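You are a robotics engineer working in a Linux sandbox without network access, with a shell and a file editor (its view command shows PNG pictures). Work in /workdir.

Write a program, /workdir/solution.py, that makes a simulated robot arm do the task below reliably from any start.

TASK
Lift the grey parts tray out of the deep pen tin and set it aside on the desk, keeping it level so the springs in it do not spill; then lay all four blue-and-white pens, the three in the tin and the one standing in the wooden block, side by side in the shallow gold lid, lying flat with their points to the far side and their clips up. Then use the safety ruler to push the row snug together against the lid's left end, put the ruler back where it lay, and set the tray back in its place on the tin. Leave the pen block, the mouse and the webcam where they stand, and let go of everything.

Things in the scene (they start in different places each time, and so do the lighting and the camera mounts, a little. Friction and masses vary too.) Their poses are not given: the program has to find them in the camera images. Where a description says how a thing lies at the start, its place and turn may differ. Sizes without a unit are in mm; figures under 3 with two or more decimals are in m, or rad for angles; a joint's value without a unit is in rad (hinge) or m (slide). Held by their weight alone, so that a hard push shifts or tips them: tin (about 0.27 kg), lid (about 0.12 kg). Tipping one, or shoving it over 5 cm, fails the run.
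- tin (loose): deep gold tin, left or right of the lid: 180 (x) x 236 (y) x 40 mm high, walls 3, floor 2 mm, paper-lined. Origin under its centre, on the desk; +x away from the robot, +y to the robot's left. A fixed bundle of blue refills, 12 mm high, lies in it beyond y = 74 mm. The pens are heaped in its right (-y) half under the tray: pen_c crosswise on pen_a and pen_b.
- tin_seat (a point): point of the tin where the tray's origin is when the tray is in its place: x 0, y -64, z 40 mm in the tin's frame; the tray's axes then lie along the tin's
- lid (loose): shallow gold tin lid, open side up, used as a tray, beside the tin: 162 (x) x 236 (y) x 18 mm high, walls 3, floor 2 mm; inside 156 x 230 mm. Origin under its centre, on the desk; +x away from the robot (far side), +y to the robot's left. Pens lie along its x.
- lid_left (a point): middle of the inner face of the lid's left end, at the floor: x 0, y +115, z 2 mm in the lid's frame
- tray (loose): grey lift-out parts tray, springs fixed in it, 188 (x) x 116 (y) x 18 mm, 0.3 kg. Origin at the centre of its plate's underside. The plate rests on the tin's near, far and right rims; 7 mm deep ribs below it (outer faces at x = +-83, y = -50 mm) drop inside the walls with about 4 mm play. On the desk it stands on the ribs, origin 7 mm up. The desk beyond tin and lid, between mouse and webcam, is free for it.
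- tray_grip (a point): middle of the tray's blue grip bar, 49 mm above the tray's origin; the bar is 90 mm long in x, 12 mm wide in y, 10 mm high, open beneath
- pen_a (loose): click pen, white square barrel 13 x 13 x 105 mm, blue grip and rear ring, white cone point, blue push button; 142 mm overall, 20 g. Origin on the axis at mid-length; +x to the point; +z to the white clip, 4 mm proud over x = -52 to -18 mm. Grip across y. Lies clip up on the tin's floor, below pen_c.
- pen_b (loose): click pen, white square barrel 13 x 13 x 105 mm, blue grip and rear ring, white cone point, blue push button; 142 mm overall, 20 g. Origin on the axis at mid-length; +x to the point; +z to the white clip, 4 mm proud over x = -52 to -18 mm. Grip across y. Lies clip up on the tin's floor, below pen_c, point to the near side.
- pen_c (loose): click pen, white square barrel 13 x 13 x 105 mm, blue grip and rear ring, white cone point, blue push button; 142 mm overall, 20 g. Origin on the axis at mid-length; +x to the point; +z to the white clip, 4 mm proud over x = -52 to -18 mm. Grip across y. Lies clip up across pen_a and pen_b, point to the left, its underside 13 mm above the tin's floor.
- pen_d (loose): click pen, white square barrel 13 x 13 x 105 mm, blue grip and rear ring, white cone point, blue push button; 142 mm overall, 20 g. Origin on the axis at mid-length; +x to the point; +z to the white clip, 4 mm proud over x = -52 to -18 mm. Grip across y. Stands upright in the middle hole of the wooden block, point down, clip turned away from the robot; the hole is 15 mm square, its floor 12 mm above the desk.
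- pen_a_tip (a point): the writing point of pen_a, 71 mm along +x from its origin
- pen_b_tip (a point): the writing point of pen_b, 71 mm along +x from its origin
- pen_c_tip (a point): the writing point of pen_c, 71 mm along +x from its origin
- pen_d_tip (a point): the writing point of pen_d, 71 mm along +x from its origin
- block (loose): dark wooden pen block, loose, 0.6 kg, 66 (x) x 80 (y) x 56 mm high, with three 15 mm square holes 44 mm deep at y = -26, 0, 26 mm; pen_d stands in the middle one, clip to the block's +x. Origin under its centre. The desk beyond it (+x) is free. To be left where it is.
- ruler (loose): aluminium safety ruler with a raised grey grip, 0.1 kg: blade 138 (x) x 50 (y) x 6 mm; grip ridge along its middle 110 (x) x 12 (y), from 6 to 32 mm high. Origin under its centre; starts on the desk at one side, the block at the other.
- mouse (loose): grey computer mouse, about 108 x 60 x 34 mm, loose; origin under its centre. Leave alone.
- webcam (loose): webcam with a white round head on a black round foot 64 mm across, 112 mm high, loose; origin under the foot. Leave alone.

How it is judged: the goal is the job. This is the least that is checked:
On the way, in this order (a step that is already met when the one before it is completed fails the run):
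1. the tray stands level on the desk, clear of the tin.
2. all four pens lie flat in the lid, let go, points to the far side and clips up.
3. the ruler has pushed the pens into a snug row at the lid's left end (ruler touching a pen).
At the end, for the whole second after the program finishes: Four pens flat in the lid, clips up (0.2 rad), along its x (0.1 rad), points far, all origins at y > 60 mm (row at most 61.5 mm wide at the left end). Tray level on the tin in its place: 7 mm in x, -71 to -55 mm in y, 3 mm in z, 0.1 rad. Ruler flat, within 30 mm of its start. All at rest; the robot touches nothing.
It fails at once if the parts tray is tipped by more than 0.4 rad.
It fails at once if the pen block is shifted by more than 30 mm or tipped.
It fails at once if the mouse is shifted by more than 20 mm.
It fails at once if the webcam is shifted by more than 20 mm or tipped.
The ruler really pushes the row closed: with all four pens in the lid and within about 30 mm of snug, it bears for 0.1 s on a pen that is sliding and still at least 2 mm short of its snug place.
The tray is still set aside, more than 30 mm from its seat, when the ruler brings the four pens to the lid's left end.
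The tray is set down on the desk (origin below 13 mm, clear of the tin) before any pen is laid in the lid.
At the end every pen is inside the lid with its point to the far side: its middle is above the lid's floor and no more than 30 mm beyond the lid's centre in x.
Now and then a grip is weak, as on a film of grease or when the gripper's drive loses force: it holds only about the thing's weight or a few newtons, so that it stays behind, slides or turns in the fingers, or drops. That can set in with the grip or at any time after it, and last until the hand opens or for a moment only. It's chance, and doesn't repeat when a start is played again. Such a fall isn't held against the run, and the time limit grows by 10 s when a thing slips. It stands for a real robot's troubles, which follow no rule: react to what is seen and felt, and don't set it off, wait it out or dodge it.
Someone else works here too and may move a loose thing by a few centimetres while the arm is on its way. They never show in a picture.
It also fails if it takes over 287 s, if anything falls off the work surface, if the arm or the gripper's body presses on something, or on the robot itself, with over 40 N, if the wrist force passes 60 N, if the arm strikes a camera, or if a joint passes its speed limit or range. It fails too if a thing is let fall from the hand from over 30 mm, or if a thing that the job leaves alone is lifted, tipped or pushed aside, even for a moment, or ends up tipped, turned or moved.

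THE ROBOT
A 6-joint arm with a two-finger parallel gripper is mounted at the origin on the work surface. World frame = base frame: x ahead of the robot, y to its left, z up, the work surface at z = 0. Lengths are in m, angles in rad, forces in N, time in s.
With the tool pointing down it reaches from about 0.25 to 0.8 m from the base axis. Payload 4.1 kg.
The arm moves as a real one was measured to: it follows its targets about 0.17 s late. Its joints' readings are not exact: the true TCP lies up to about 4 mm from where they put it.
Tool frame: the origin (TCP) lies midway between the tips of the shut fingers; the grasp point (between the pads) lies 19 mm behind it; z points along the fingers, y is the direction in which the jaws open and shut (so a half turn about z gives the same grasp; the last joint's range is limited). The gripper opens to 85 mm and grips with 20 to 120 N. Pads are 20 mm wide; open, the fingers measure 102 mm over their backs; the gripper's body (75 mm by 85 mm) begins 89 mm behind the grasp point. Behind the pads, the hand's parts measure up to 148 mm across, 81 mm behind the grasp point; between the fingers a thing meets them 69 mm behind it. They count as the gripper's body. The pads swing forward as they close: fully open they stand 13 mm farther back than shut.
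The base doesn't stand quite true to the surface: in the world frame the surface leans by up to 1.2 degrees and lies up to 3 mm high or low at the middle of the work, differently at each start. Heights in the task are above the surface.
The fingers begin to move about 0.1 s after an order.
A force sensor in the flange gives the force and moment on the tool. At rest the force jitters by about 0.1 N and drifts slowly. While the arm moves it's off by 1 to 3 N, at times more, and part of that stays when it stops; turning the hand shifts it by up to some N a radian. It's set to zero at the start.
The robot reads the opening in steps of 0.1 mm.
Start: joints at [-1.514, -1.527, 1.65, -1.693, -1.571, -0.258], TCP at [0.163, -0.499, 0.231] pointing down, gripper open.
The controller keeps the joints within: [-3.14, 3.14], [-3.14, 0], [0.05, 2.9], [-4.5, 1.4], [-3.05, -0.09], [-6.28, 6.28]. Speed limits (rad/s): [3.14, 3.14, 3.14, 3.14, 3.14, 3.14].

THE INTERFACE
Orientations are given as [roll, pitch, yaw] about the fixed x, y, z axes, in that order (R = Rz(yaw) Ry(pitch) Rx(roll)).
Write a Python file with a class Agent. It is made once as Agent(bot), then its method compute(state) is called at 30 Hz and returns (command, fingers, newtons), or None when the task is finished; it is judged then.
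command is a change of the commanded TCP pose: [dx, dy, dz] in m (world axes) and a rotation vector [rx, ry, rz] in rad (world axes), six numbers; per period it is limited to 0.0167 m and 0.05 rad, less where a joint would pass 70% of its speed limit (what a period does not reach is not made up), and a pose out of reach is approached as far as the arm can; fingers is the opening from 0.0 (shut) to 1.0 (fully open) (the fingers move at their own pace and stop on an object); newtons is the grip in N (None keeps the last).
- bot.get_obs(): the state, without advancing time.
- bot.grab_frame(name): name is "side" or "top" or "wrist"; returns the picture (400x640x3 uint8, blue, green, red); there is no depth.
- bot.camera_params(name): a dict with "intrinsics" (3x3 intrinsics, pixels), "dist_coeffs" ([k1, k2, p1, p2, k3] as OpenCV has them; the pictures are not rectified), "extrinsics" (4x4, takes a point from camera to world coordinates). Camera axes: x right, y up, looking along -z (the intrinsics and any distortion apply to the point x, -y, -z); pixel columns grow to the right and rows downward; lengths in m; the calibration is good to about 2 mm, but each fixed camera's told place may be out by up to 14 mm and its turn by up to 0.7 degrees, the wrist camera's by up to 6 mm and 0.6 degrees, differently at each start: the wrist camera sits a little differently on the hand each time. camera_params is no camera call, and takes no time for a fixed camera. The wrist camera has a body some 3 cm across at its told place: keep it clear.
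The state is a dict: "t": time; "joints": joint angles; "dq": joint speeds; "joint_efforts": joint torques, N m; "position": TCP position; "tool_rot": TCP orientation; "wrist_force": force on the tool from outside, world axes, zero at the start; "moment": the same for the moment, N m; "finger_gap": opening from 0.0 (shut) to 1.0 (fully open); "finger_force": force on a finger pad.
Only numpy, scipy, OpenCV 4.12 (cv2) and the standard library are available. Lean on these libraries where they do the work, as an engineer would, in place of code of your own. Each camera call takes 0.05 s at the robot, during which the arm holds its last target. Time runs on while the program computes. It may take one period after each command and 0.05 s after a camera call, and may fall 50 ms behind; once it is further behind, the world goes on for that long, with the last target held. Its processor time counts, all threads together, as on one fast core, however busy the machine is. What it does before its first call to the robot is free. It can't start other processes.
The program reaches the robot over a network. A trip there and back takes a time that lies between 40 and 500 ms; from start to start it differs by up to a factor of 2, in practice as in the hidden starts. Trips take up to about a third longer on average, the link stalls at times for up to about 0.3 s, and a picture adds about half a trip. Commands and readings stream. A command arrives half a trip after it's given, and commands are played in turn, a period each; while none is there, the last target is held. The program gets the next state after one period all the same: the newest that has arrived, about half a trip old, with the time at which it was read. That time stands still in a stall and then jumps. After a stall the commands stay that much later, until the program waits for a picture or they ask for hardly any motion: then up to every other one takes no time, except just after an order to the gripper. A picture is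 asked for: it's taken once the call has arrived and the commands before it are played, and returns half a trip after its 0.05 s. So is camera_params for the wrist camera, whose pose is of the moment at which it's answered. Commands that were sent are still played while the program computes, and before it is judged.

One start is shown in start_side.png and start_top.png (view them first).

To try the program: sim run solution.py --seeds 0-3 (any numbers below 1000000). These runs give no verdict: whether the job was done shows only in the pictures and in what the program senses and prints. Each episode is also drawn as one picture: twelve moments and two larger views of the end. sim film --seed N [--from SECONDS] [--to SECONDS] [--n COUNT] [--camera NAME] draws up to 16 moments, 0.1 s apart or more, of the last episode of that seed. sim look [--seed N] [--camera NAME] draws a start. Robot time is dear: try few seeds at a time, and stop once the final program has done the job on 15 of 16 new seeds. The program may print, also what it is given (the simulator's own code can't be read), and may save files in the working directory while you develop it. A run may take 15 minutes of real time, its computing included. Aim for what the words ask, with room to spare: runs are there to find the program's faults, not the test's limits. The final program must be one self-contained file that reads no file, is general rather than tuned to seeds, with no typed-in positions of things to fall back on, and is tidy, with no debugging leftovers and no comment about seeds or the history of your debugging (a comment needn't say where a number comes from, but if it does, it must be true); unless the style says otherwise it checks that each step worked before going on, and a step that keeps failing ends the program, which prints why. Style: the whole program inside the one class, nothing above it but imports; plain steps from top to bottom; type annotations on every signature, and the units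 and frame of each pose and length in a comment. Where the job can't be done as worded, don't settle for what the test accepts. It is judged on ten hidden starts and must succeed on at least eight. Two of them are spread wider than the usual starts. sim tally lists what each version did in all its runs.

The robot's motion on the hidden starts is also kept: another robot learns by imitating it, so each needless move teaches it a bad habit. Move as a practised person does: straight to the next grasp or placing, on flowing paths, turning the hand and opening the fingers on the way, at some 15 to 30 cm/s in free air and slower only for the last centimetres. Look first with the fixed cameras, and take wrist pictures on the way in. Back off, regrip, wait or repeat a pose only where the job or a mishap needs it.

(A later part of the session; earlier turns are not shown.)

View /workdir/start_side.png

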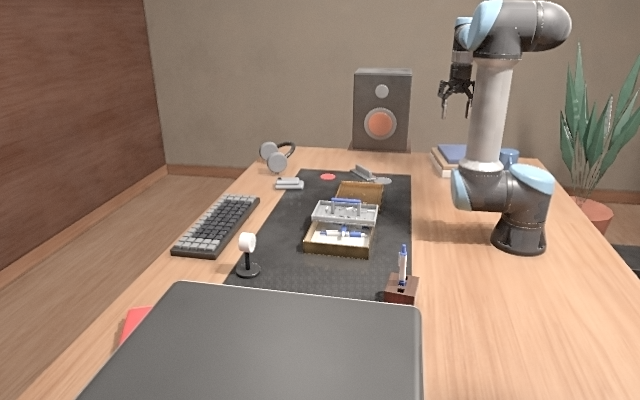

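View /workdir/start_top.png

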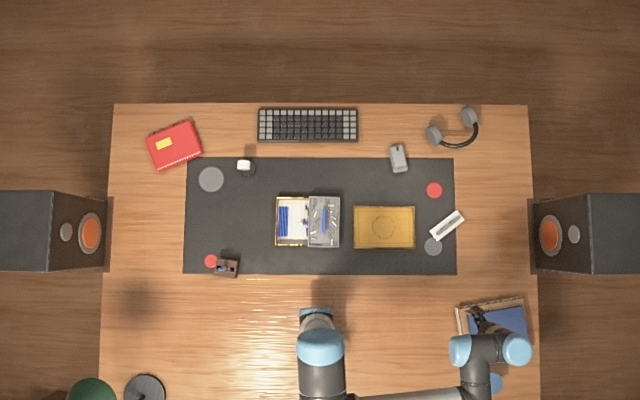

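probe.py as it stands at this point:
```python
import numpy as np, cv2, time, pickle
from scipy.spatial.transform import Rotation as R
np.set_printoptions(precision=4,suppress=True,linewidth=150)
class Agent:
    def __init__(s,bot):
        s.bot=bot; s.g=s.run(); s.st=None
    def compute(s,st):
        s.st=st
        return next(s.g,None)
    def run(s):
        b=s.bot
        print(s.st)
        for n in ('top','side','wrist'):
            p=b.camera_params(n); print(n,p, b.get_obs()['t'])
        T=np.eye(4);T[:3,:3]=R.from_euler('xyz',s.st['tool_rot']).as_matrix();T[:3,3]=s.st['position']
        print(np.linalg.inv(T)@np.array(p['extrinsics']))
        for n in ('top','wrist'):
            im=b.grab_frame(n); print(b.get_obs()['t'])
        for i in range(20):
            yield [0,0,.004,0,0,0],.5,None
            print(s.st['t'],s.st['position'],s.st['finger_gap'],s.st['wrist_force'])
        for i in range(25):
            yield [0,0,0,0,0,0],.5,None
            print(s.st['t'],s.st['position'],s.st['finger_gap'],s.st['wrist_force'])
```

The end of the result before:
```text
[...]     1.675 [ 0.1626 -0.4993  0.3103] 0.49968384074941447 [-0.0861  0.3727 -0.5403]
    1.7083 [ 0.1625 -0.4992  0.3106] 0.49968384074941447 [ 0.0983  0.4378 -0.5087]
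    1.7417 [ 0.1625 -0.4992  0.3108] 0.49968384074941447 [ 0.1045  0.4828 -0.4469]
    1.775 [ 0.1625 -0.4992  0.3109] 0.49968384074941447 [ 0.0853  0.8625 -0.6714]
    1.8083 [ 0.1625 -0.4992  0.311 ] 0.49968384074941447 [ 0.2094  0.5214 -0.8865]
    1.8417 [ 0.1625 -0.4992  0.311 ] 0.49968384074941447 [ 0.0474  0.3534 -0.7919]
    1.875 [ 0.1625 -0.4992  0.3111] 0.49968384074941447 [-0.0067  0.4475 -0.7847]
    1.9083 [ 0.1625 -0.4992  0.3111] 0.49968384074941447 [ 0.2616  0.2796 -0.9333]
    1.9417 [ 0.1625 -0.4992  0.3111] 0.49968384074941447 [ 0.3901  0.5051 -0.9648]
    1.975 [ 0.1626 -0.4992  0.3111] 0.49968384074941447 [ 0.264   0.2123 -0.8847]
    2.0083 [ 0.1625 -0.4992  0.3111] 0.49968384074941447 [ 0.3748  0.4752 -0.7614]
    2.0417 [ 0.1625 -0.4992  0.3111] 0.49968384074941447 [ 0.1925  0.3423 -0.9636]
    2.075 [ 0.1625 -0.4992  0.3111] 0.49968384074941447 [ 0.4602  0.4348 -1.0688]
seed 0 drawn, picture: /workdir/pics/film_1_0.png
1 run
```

```bash
cd /workdir; mkdir -p top; for s in $(seq 0 47); do f=$(sim look --seed $s --camera top | awk '{print $2}'); mv $f top/$s.png; done; python3 -c "
import cv2,numpy as np
for k in (0,1):
  c=[cv2.resize(cv2.imread(f'top/{i+24*k}.png')[110:310,150:490],None,fx=1.4,fy=1.4,interpolation=cv2.INTER_CUBIC) for i in range(24)]
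  cv2.imwrite(f'm{k}.png',np.vstack([np.hstack(c[i:i+4]) for i in range(0,24,4)]))
"
```

View /workdir/m0.png

View /workdir/m1.png

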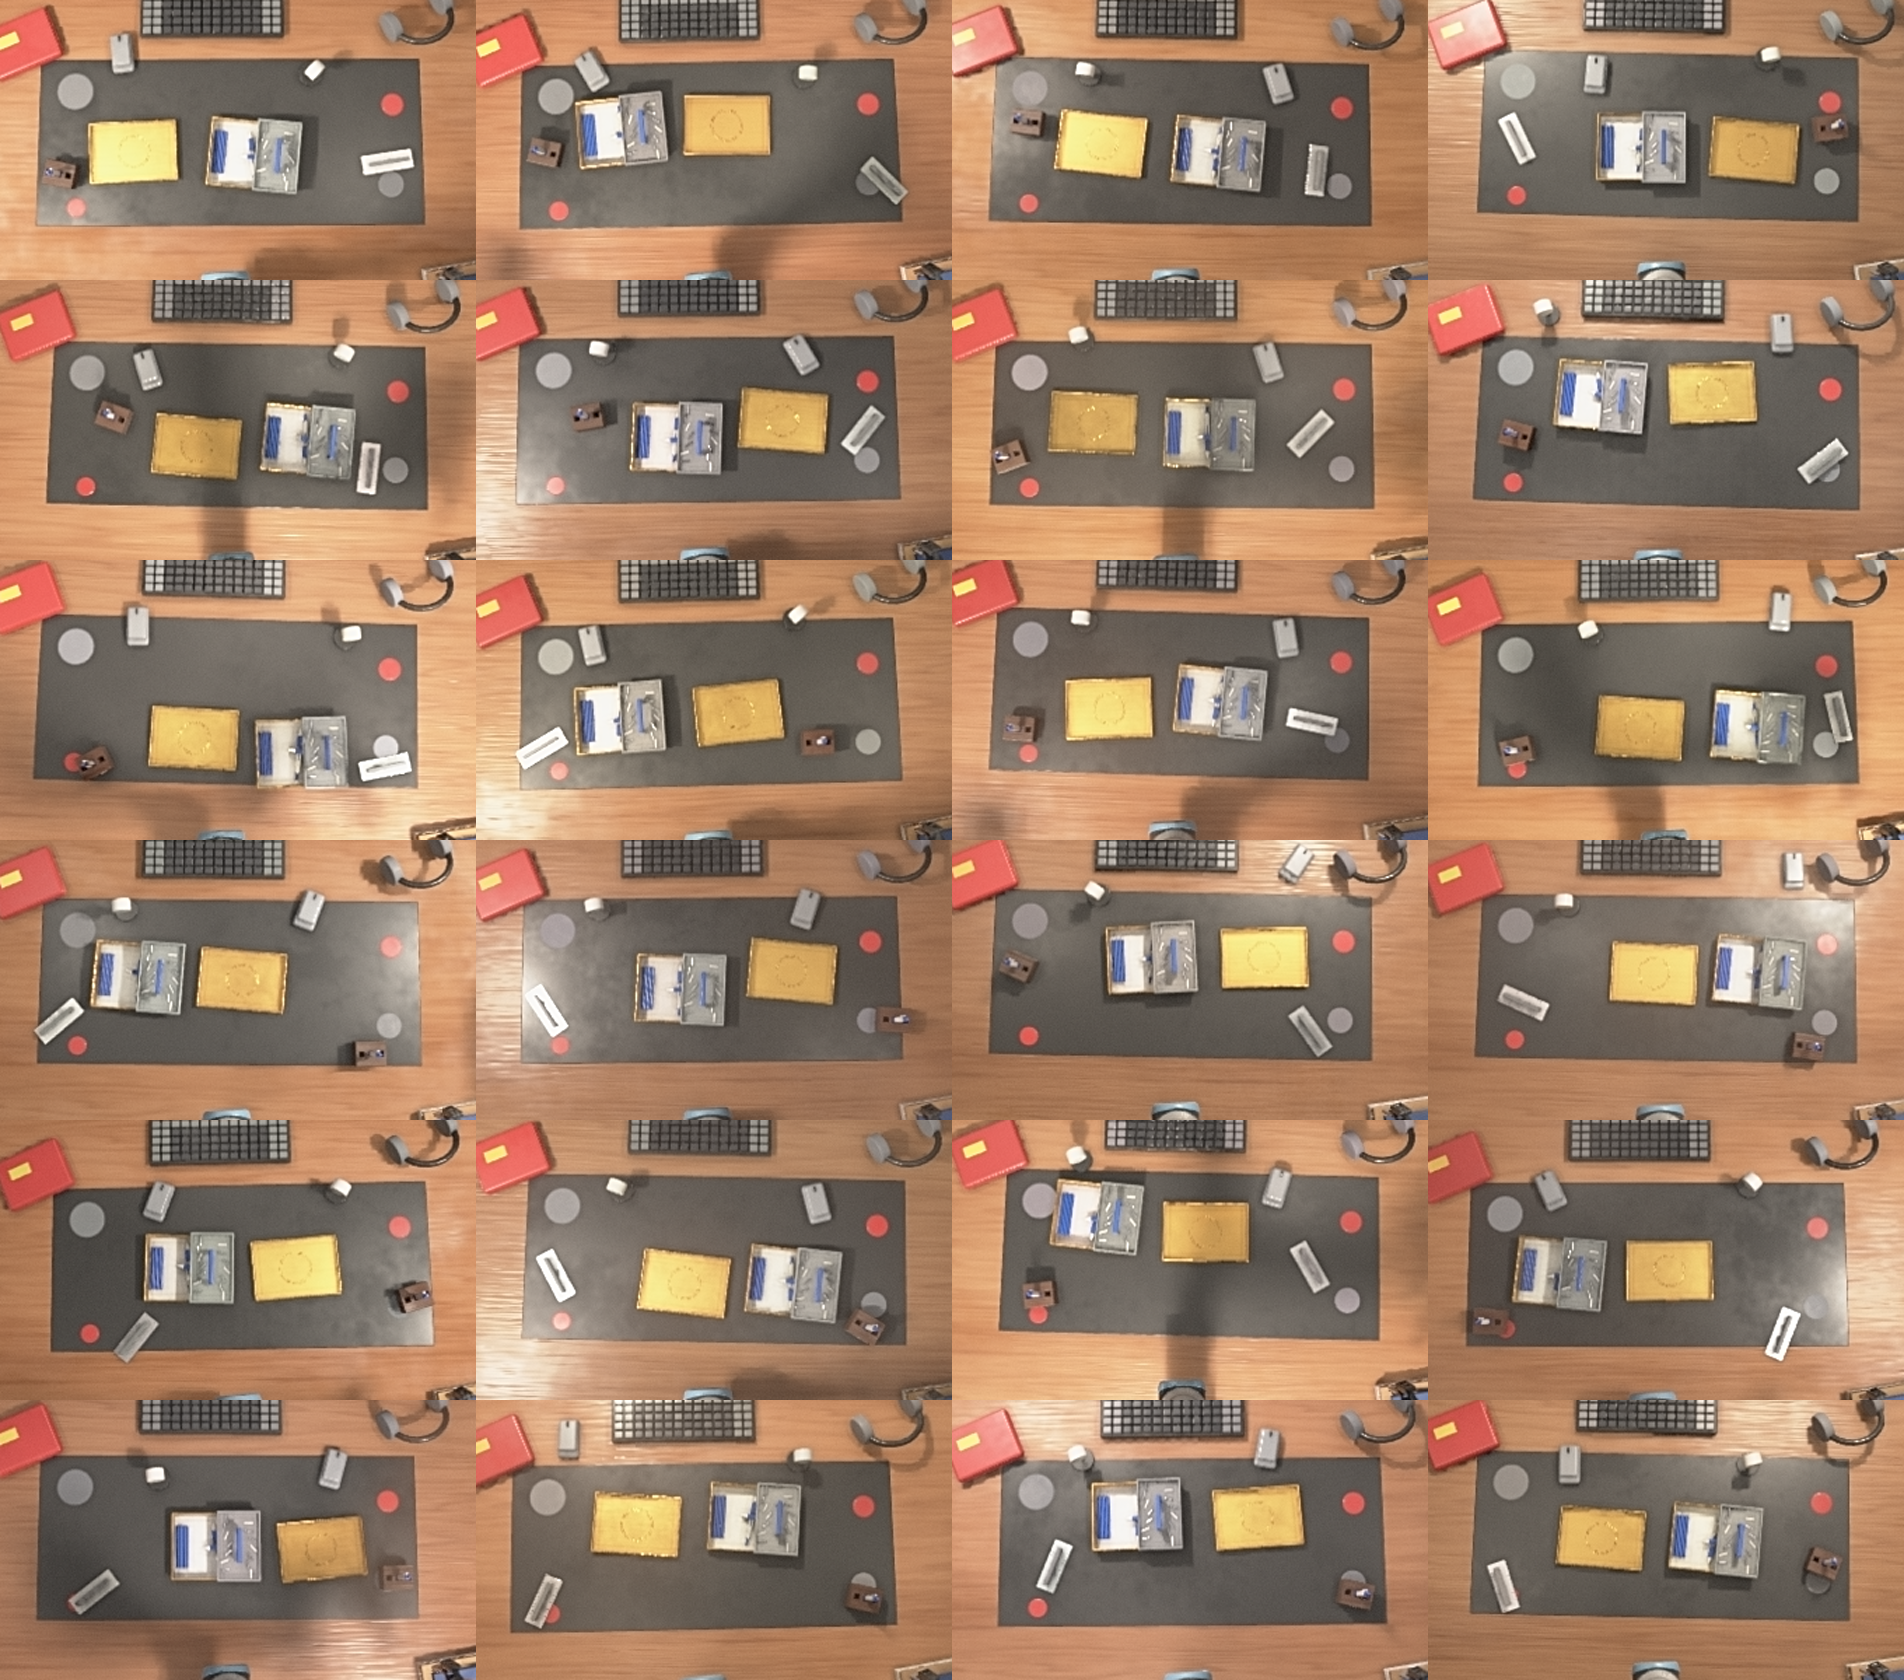

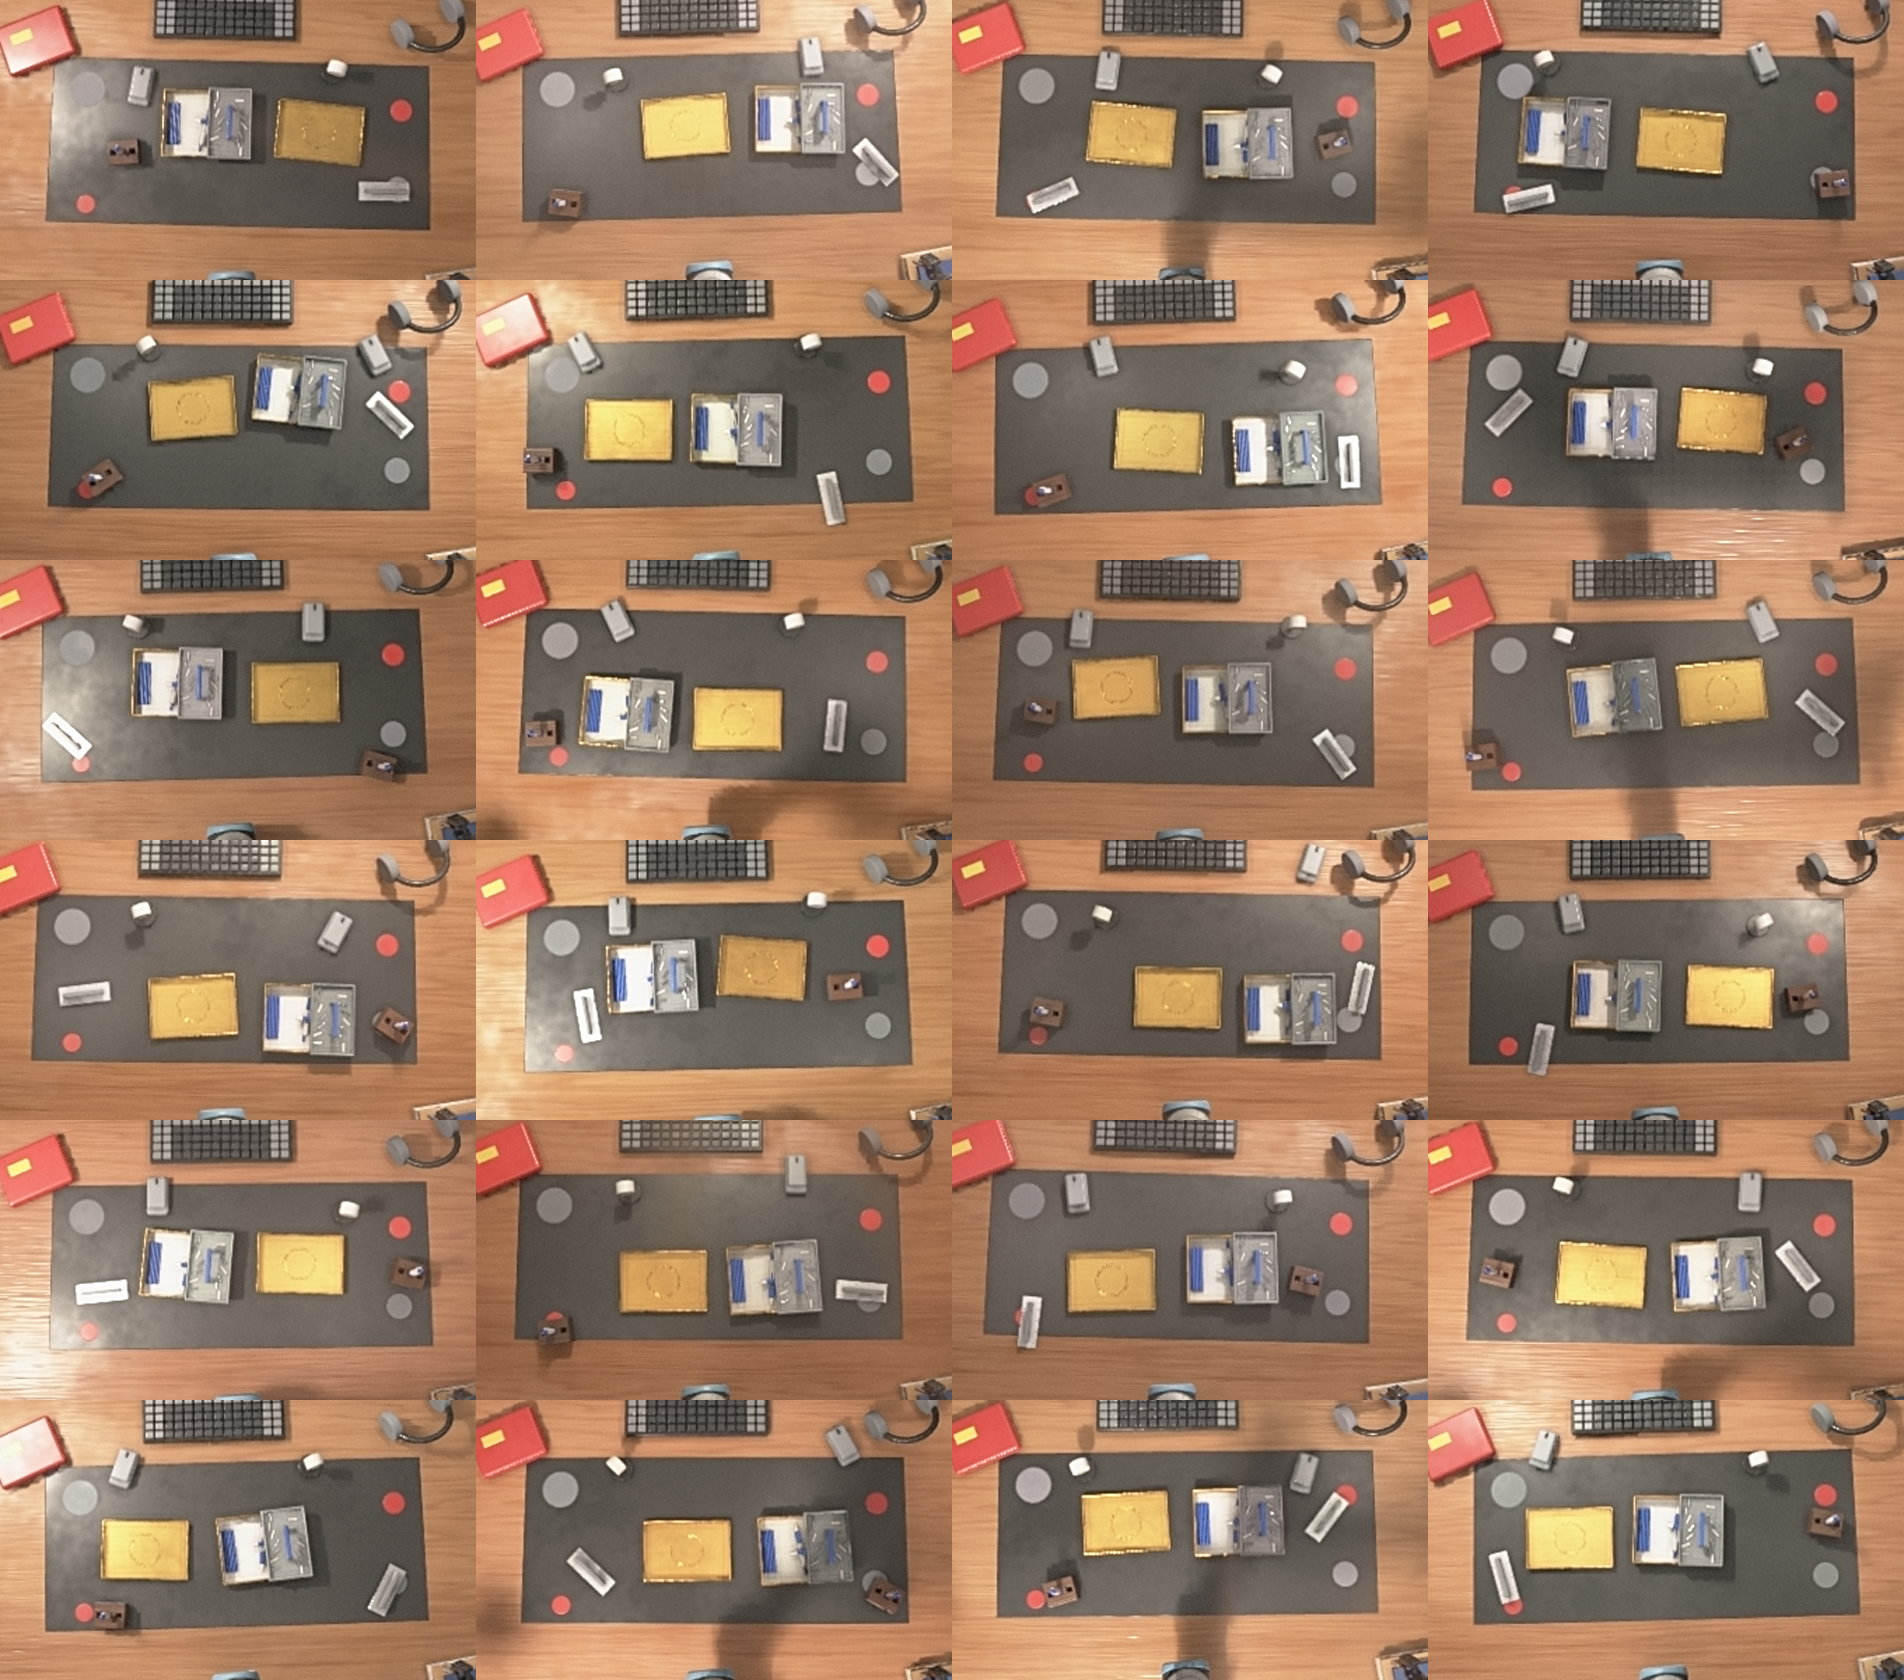

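```bash
cd /workdir; cat > t.py <<'E'
import numpy as np,cv2
K=np.array([[422.7892,0,318.4114],[0,422.7892,192.9461],[0,0,1]]);D=np.array([-.0699,0,0,0,0])
E=np.array([[-0.013,0.9944,-0.1045,0.4342],[-0.9999,-0.0141,-0.0093,-0.03],[-0.0107,0.1043,0.9945,1.6266],[0,0,0,1]])
def f(u,v,z):
    u=140+(u+.5)/2.5-.5;v=110+(v+.5)/2.5-.5
    x,y=cv2.undistortPoints(np.array([[[u,v]]],float),K,D)[0,0]
    d=E[:3,:3]@[x,-y,-1];return (E[:3,3]+d*(z-E[2,3])/d[2]).round(3)
for n,a in dict(bar=(523,279,.094),bar0=(525,248,.094),bar1=(521,310,.094),lid=(264,270,.01),block=(133,309,.056),ruler=(716,289,.02),mouse=(243,95,.02),web=(578,133,0),kb=(400,66,0.01),kbl=(277,64,0.01),kbr=(532,66,0.01),m0=(90,402,0),m1=(773,105,0)).items():print(n,f(*a))
E
python3 t.py
```

```text
bar [ 0.491 -0.125  0.094]
bar0 [ 0.535 -0.128  0.094]
bar1 [ 0.446 -0.121  0.094]
lid [0.513 0.267 0.01 ]
block [0.454 0.456 0.056]
ruler [ 0.474 -0.422  0.02 ]
mouse [0.784 0.299 0.02 ]
web [ 0.72  -0.221  0.   ]
kb [0.828 0.055 0.01 ]
kbl [0.835 0.248 0.01 ]
kbr [ 0.825 -0.151  0.01 ]
m0 [0.313 0.538 0.   ]
m1 [ 0.761 -0.529  0.   ]
```

```bash
cd /workdir; cat > probe.py <<'E'
import numpy as np, cv2, time, pickle
from scipy.spatial.transform import Rotation as R
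np.set_printoptions(precision=4,suppress=True,linewidth=150)
def down(yaw,tilt=0): return R.from_euler('z',yaw)*R.from_euler('y',tilt)*R.from_euler('x',np.pi)
class Agent:
    def __init__(s,bot):
        s.bot=bot; s.g=s.run(); s.st=None; s.f=1.; s.n=40;s.k=0
    def compute(s,st):
        s.st=st
        return next(s.g,None)
    def go(s,p,r,T):
        p=np.array(p);p0=s.p;r0=s.r;w=(r*r0.inv()).as_rotvec();n=int(T*30);u0=0
        for i in range(1,n+1):
            u=(1-np.cos(np.pi*i/n))/2
            yield list((p-p0)*(u-u0))+list(w*(u-u0)),s.f,s.n
            u0=u
        s.p=p;s.r=r
    def wait(s,T):
        for i in range(int(T*30)): yield [0]*6,s.f,s.n
    def snap(s,name):
        yield from s.wait(.5)
        im=s.bot.grab_frame('wrist');o=s.bot.get_obs();c=s.bot.camera_params('wrist')
        pickle.dump((im,o,c),open(f'd/p_{name}.pk','wb'));cv2.imwrite(f'd/p_{name}.png',im)
        T=np.eye(4);T[:3,:3]=R.from_euler('xyz',o['tool_rot']).as_matrix();T[:3,3]=o['position']
        print(name,o['position'],s.p,o['finger_gap']*85,o['finger_force'],o['wrist_force'],(np.linalg.inv(T)@c['extrinsics'])[:3,3])
    def run(s):
        s.p=s.st['position'].copy();s.r=R.from_euler('xyz',s.st['tool_rot'])
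        yield from s.snap('start')
        yield from s.go([.46,-.42,.12],down(0),2);yield from s.snap('ruler')
        s.f=.5
        yield from s.go([.49,-.125,.16],down(-.08),2);yield from s.snap('tray')
        s.f=0
        yield from s.go([.49,.25,.12],down(0),2);yield from s.snap('lid')
        s.f=.3
        yield from s.go([.49,.25,.22],down(0),1)
        yield from s.go([.46,.45,.22],down(0),1.5);yield from s.snap('block')
        yield from s.go([.52,.45,.18],down(0,.78),2);yield from s.snap('block45')
        yield from s.go([.49,.1,.22],down(0),2)
        s.f=.6
        yield from s.go([.49,-.125,.14],down(-.08),1.5);yield from s.snap('tray2')
        yield from s.go([.49,-.125,.078],down(-.08),1);yield from s.snap('tray3')
        s.f=0;s.n=60
        for i in range(24):
            yield from s.wait(.034);print(round(s.st['finger_gap']*85,1),round(s.st['finger_force'],1),s.st['wrist_force'])
        yield from s.go([.49,-.125,.12],down(-.08),1);yield from s.snap('tray4')
        yield from s.go([.71,0.03,.12],down(0),2)
        yield from s.go([.71,0.03,.06],down(0),1)
        yield from s.wait(.4)
        for i in range(50):
            yield [0,0,-.0005,0,0,0],s.f,s.n
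            s.p[2]-=.0005
            print(s.st['position'][2].round(4),s.st['wrist_force'])
            if s.st['wrist_force'][2]>5:break
        s.f=.5;yield from s.wait(.5)
        yield from s.go([.71,0.03,.14],down(0),1);yield from s.snap('tray5')
        s.f=.35
        yield from s.go([.49,-.11,.10],down(0),1.5);yield from s.snap('tin')
        yield from s.go([.49,-.11,.10],down(1.57),2);yield from s.snap('tin90')
        yield from s.go([.49,-.11,.06],down(0),2);yield from s.snap('tinlow')
E
sim run probe.py --seeds 0; python3 -c "
import cv2,numpy as np
c=[cv2.imread(f'd/p_{n}.png') for n in 'ruler tray lid block block45 tray2 tray3 tray4 tray5 tin tin90 tinlow'.split()]
cv2.imwrite('m.png',np.vstack([np.hstack(c[i:i+3]) for i in range(0,12,3)]))
"
```

View /workdir/m.png

```text
seed 0: ran (41.31 s)
  peaks (forces smoothed over 0.04 s; joint_speed as a share of its limit): {'wrist_N': 36.41, 'joint_speed': 0.57}
  printed:
    start [ 0.1625 -0.4992  0.2312] [ 0.1625 -0.4992  0.2312] 84.94625292740047 0.0 [-0.0389 -0.2112  0.1201] [ 0.0662  0.0067 -0.1887]
    ruler [ 0.46 -0.42  0.12] [ 0.46 -0.42  0.12] 84.94625292740047 0.0 [-7.2618 -3.5242  0.0297] [ 0.0662  0.0067 -0.1887]
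    tray [ 0.49  -0.125  0.16 ] [ 0.49  -0.125  0.16 ] 42.47312646370023 0.0 [-6.6925 -2.5061 -0.5875] [ 0.0662  0.0067 -0.1887]
    lid [0.49 0.25 0.12] [0.49 0.25 0.12] 0.0 0.0 [-7.2314 -3.4637 -0.2097] [ 0.0662  0.0067 -0.1887]
    block [0.46 0.45 0.22] [0.46 0.45 0.22] 25.45620608899297 0.0 [-7.0665 -3.0319  0.0573] [ 0.0662  0.0067 -0.1887]
    block45 [0.5072 0.4427 0.1743] [0.52 0.45 0.18] 25.45620608899297 0.0 [-5.5032 -3.287   4.1862] [ 0.0662  0.0067 -0.1887]
    tray2 [ 0.4772 -0.1323  0.1343] [ 0.49  -0.125  0.14 ] 51.05076112412178 0.0 [-7.0474 -2.2264  0.1879] [ 0.0662  0.0067 -0.1887]
    tray3 [ 0.4772 -0.1323  0.0723] [ 0.49  -0.125  0.078] 51.05076112412178 0.0 [-6.5833 -2.1866 -0.3625] [ 0.0662  0.0067 -0.1887]
    51.1 0.0 [-6.8678 -2.0507 -0.5574]
    51.1 0.0 [-6.606  -2.0828 -0.5699]
    51.1 0.0 [-6.4739 -2.3049 -0.3664]
    51.1 0.0 [-6.6608 -2.3726 -0.6516]
    51.1 0.0 [-6.3731 -2.2599 -0.5563]
    51.1 0.0 [-6.6264 -2.1126 -0.3528]
    51.1 0.0 [-6.5701 -1.8973 -0.5406]
    47.5 0.0 [-6.4815 -2.3428 -0.5501]
    42.6 0.0 [-6.5548 -2.2509 -0.4796]
    37.6 0.0 [-6.5031 -2.1966 -0.4564]
    32.7 0.0 [-6.4827 -2.4237 -0.4227]
    27.7 0.2 [-5.9644  0.275   0.4051]
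    22.7 0.8 [-6.0356  0.8351  1.2396]
    17.7 1.1 [-5.8668  0.9243  1.7938]
    12.7 1.0 [-5.9901  0.5671  1.6262]
    8.6 56.9 [-11.2146   0.4434  12.9038]
    8.4 60.5 [-7.5662 -1.3562  5.1384]
    8.4 60.6 [-7.7639 -1.3649  5.9931]
    8.4 60.6 [-7.5743 -1.1787  5.573 ]
    8.4 60.6 [-7.5578 -1.3206  5.5737]
    8.4 60.6 [-7.4755 -0.9719  5.3722]
    8.4 60.6 [-7.5402 -1.1156  5.65  ]
    8.4 60.6 [-7.688  -1.2561  5.5716]
    8.4 60.6 [-7.6244 -1.2957  5.669 ]
    tray4 [ 0.477  -0.1321  0.1139] [ 0.49  -0.125  0.12 ] 8.439285714285713 59.54796878155321 [-6.0328 -2.9094 -3.7905] [ 0.0662  0.0067 -0.1887]
    0.055 [-7.2594 -3.1969 -4.5942]
    0.0546 [-7.5718 -2.92   -3.7805]
    0.0544 [-7.321  -2.694  -3.9156]
    0.0542 [-7.033  -3.1161 -3.7855]
    0.0541 [-6.7744 -3.1085 -3.602 ]
    0.054 [-7.2734 -2.8033 -3.1934]
    0.0539 [-7.0967 -2.8711 -3.5219]
    0.0537 [-6.8981 -3.1563 -3.4174]
    0.0534 [-7.0612 -3.5728 -3.4508]
    0.0531 [-6.8119 -3.2719 -3.8718]
    0.0527 [-6.42   -3.0872 -4.1105]
    0.0523 [-6.663  -2.8623 -3.8423]
    0.0518 [-6.0502 -3.0177 -3.5112]
    0.0514 [-6.6181 -2.5626 -3.5955]
    0.0509 [-6.3456 -2.4073 -3.6171]
    0.0504 [-7.2342 -2.7409 -3.4864]
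    0.0499 [-7.1277 -2.6594 -3.2933]
    0.0494 [-7.0972 -2.8988 -4.1293]
    0.049 [-7.2415 -2.5073 -4.0441]
    0.0484 [-7.6169 -3.1414 -3.5155]
    0.0479 [-7.182  -3.0713 -3.728 ]
    0.0474 [-6.9239 -2.7679 -3.398 ]
    0.0469 [-6.8103 -3.021  -3.6502]
    0.0466 [-6.7007 -2.8733 -3.2578]
    0.0459 [-7.239  -2.8206 -3.5595]
    0.0454 [-7.1132 -3.057  -3.3893]
    0.0449 [-6.6667 -3.2553 -3.4328]
    0.0444 [-6.7654 -3.6681 -3.6168]
    0.0439 [-7.3255 -3.4015 -3.765 ]
    0.0434 [-6.8732 -3.5822 -4.0899]
    0.0429 [-7.432  -3.1632 -3.7998]
    0.0424 [-7.5531 -3.4572 -3.502 ]
    0.0421 [-8.9034 -3.2895  4.2805]
    0.0421 [-10.2319  -2.6959  10.2595]
    tray5 [0.6972 0.0227 0.1342] [0.71 0.03 0.14] 42.47312646370023 0.0 [-7.0722 -2.9869 -0.3398] [ 0.0662  0.0067 -0.1888]
    tin [ 0.4772 -0.1173  0.0943] [ 0.49 -0.11  0.1 ] 29.745023419203743 0.0 [-7.0907 -2.7451 -0.2335] [ 0.0662  0.0067 -0.1887]
    tin90 [ 0.4772 -0.1173  0.0943] [ 0.49 -0.11  0.1 ] 29.745023419203743 0.0 [ -4.5108 -11.497   -0.2625] [ 0.0662  0.0067 -0.1887]
    tinlow [ 0.4772 -0.1173  0.0543] [ 0.49 -0.11  0.06] 29.745023419203743 0.0 [-6.9148 -2.9175  0.1292] [ 0.0662  0.0067 -0.1887]
seed 0 drawn, picture: /workdir/pics/film_2_0.png
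1 run
```

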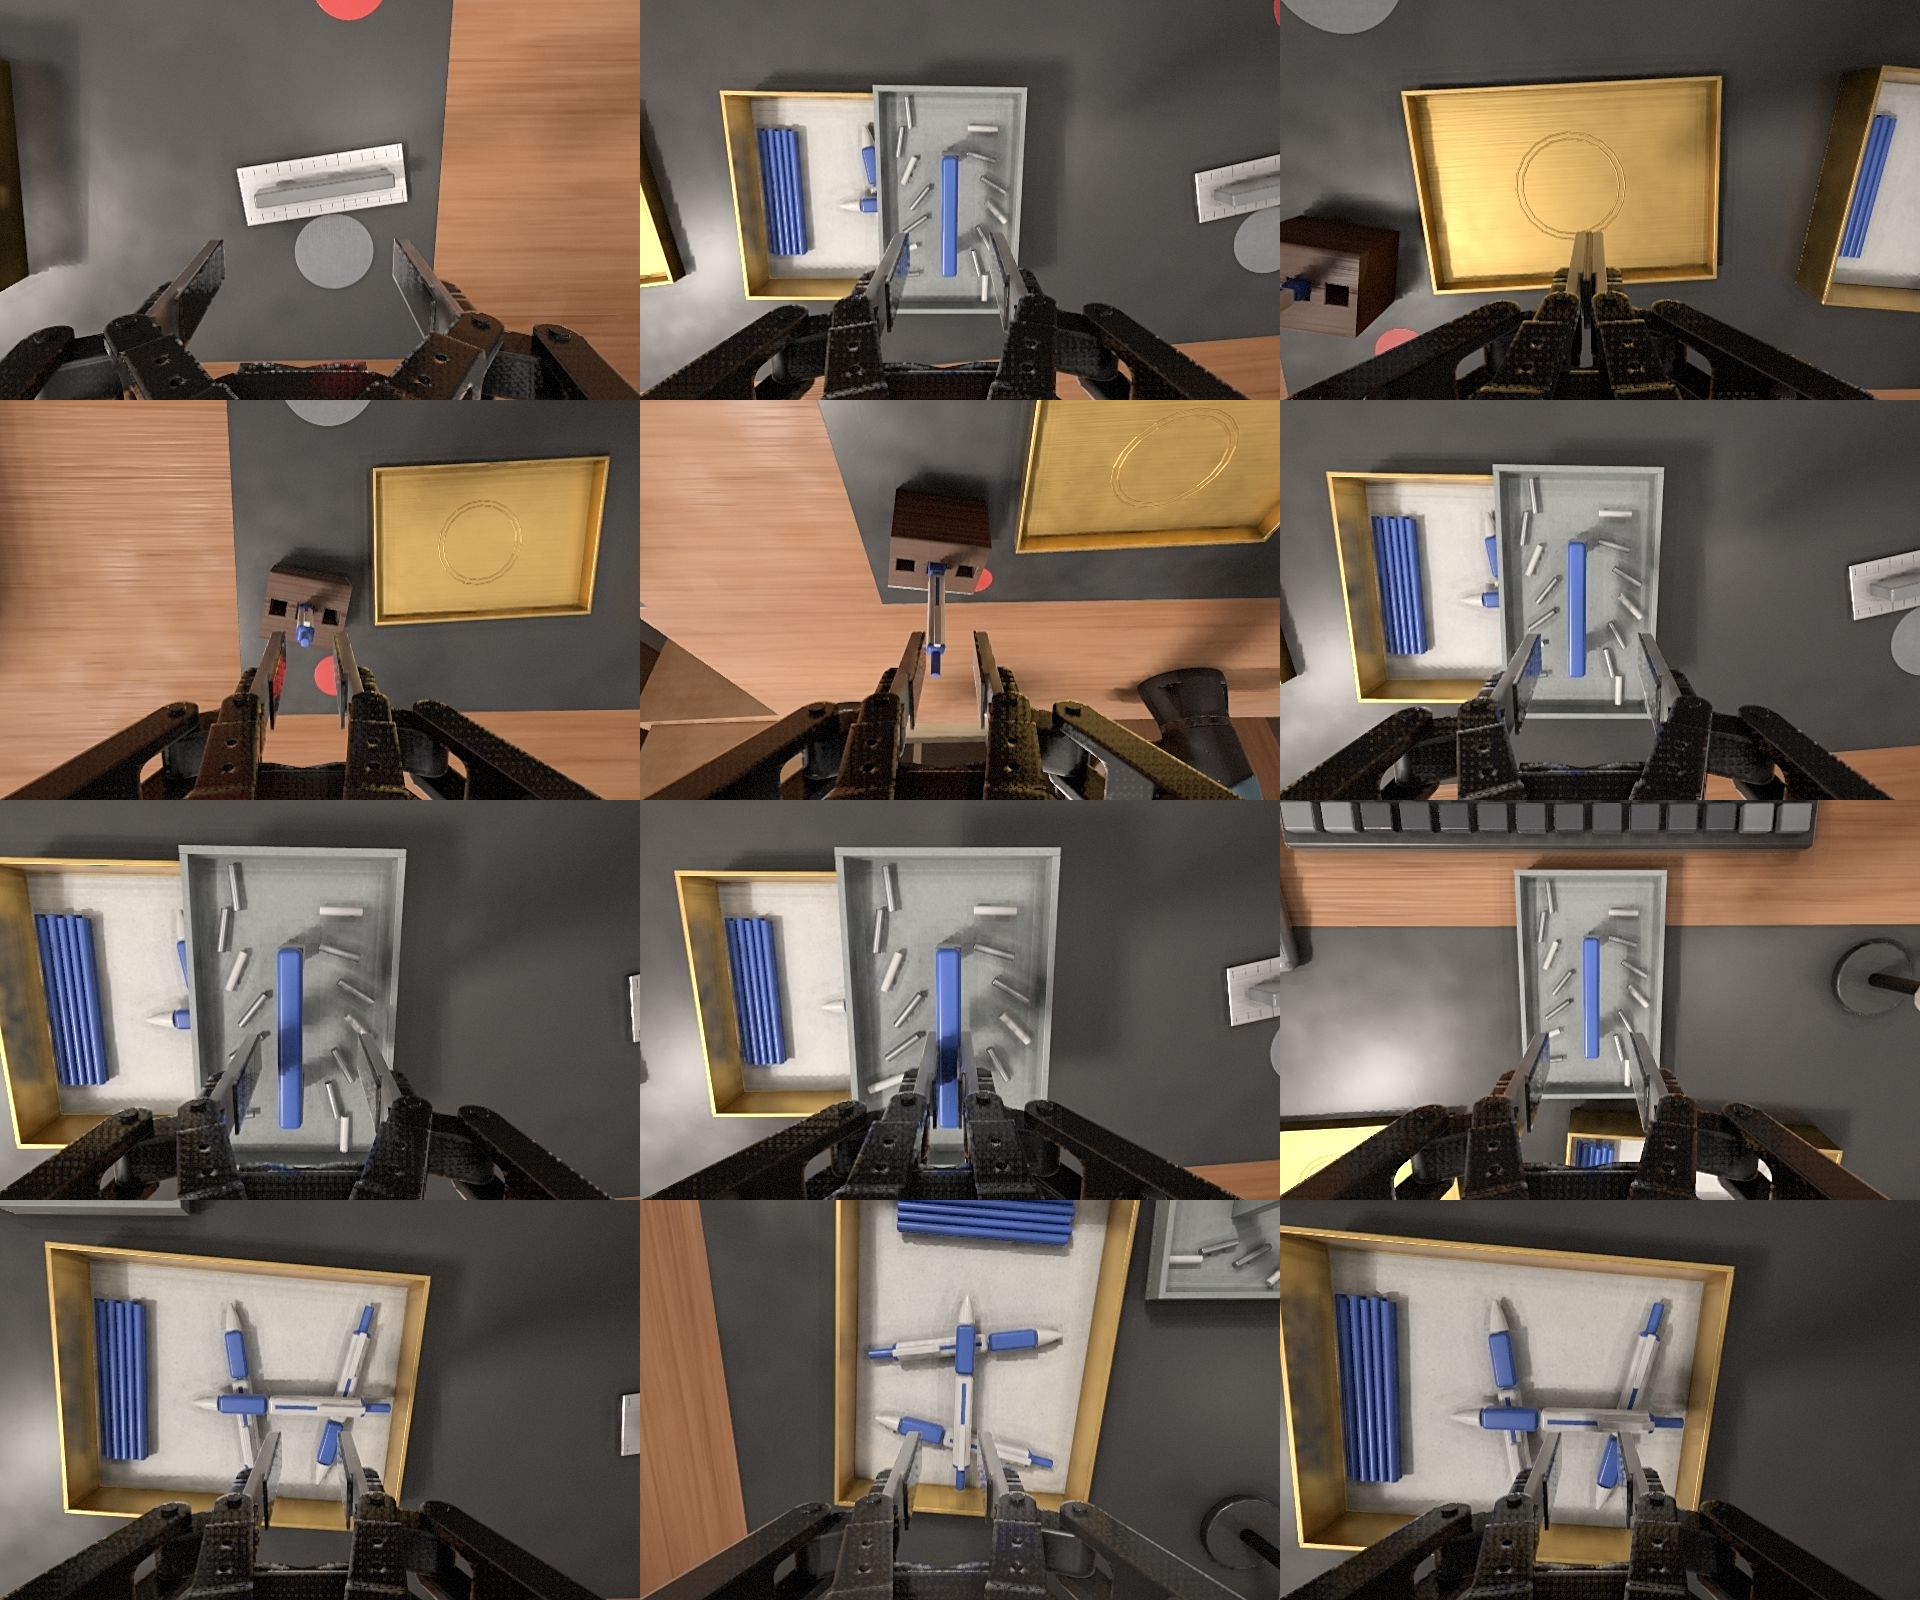

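```bash
cd /workdir; python3 -c "
import cv2,numpy as np
def z(n,x,y,w,h,f): return cv2.resize(cv2.imread(f'd/p_{n}.png')[y:y+h,x:x+w],None,fx=f,fy=f,interpolation=cv2.INTER_CUBIC)
a=np.hstack([z('tinlow',150,80,300,250,3),z('tin90',190,80,300,250,3)])
b=np.hstack([z('start',140,220,120,120,5),z('start',360,220,120,120,5),z('block45',230,80,120,200,3),z('block',265,140,48,120,5)])
cv2.imwrite('m.png',np.vstack([a,b]))
"
```

View /workdir/m.png

View /workdir/pics/film_2_0.png

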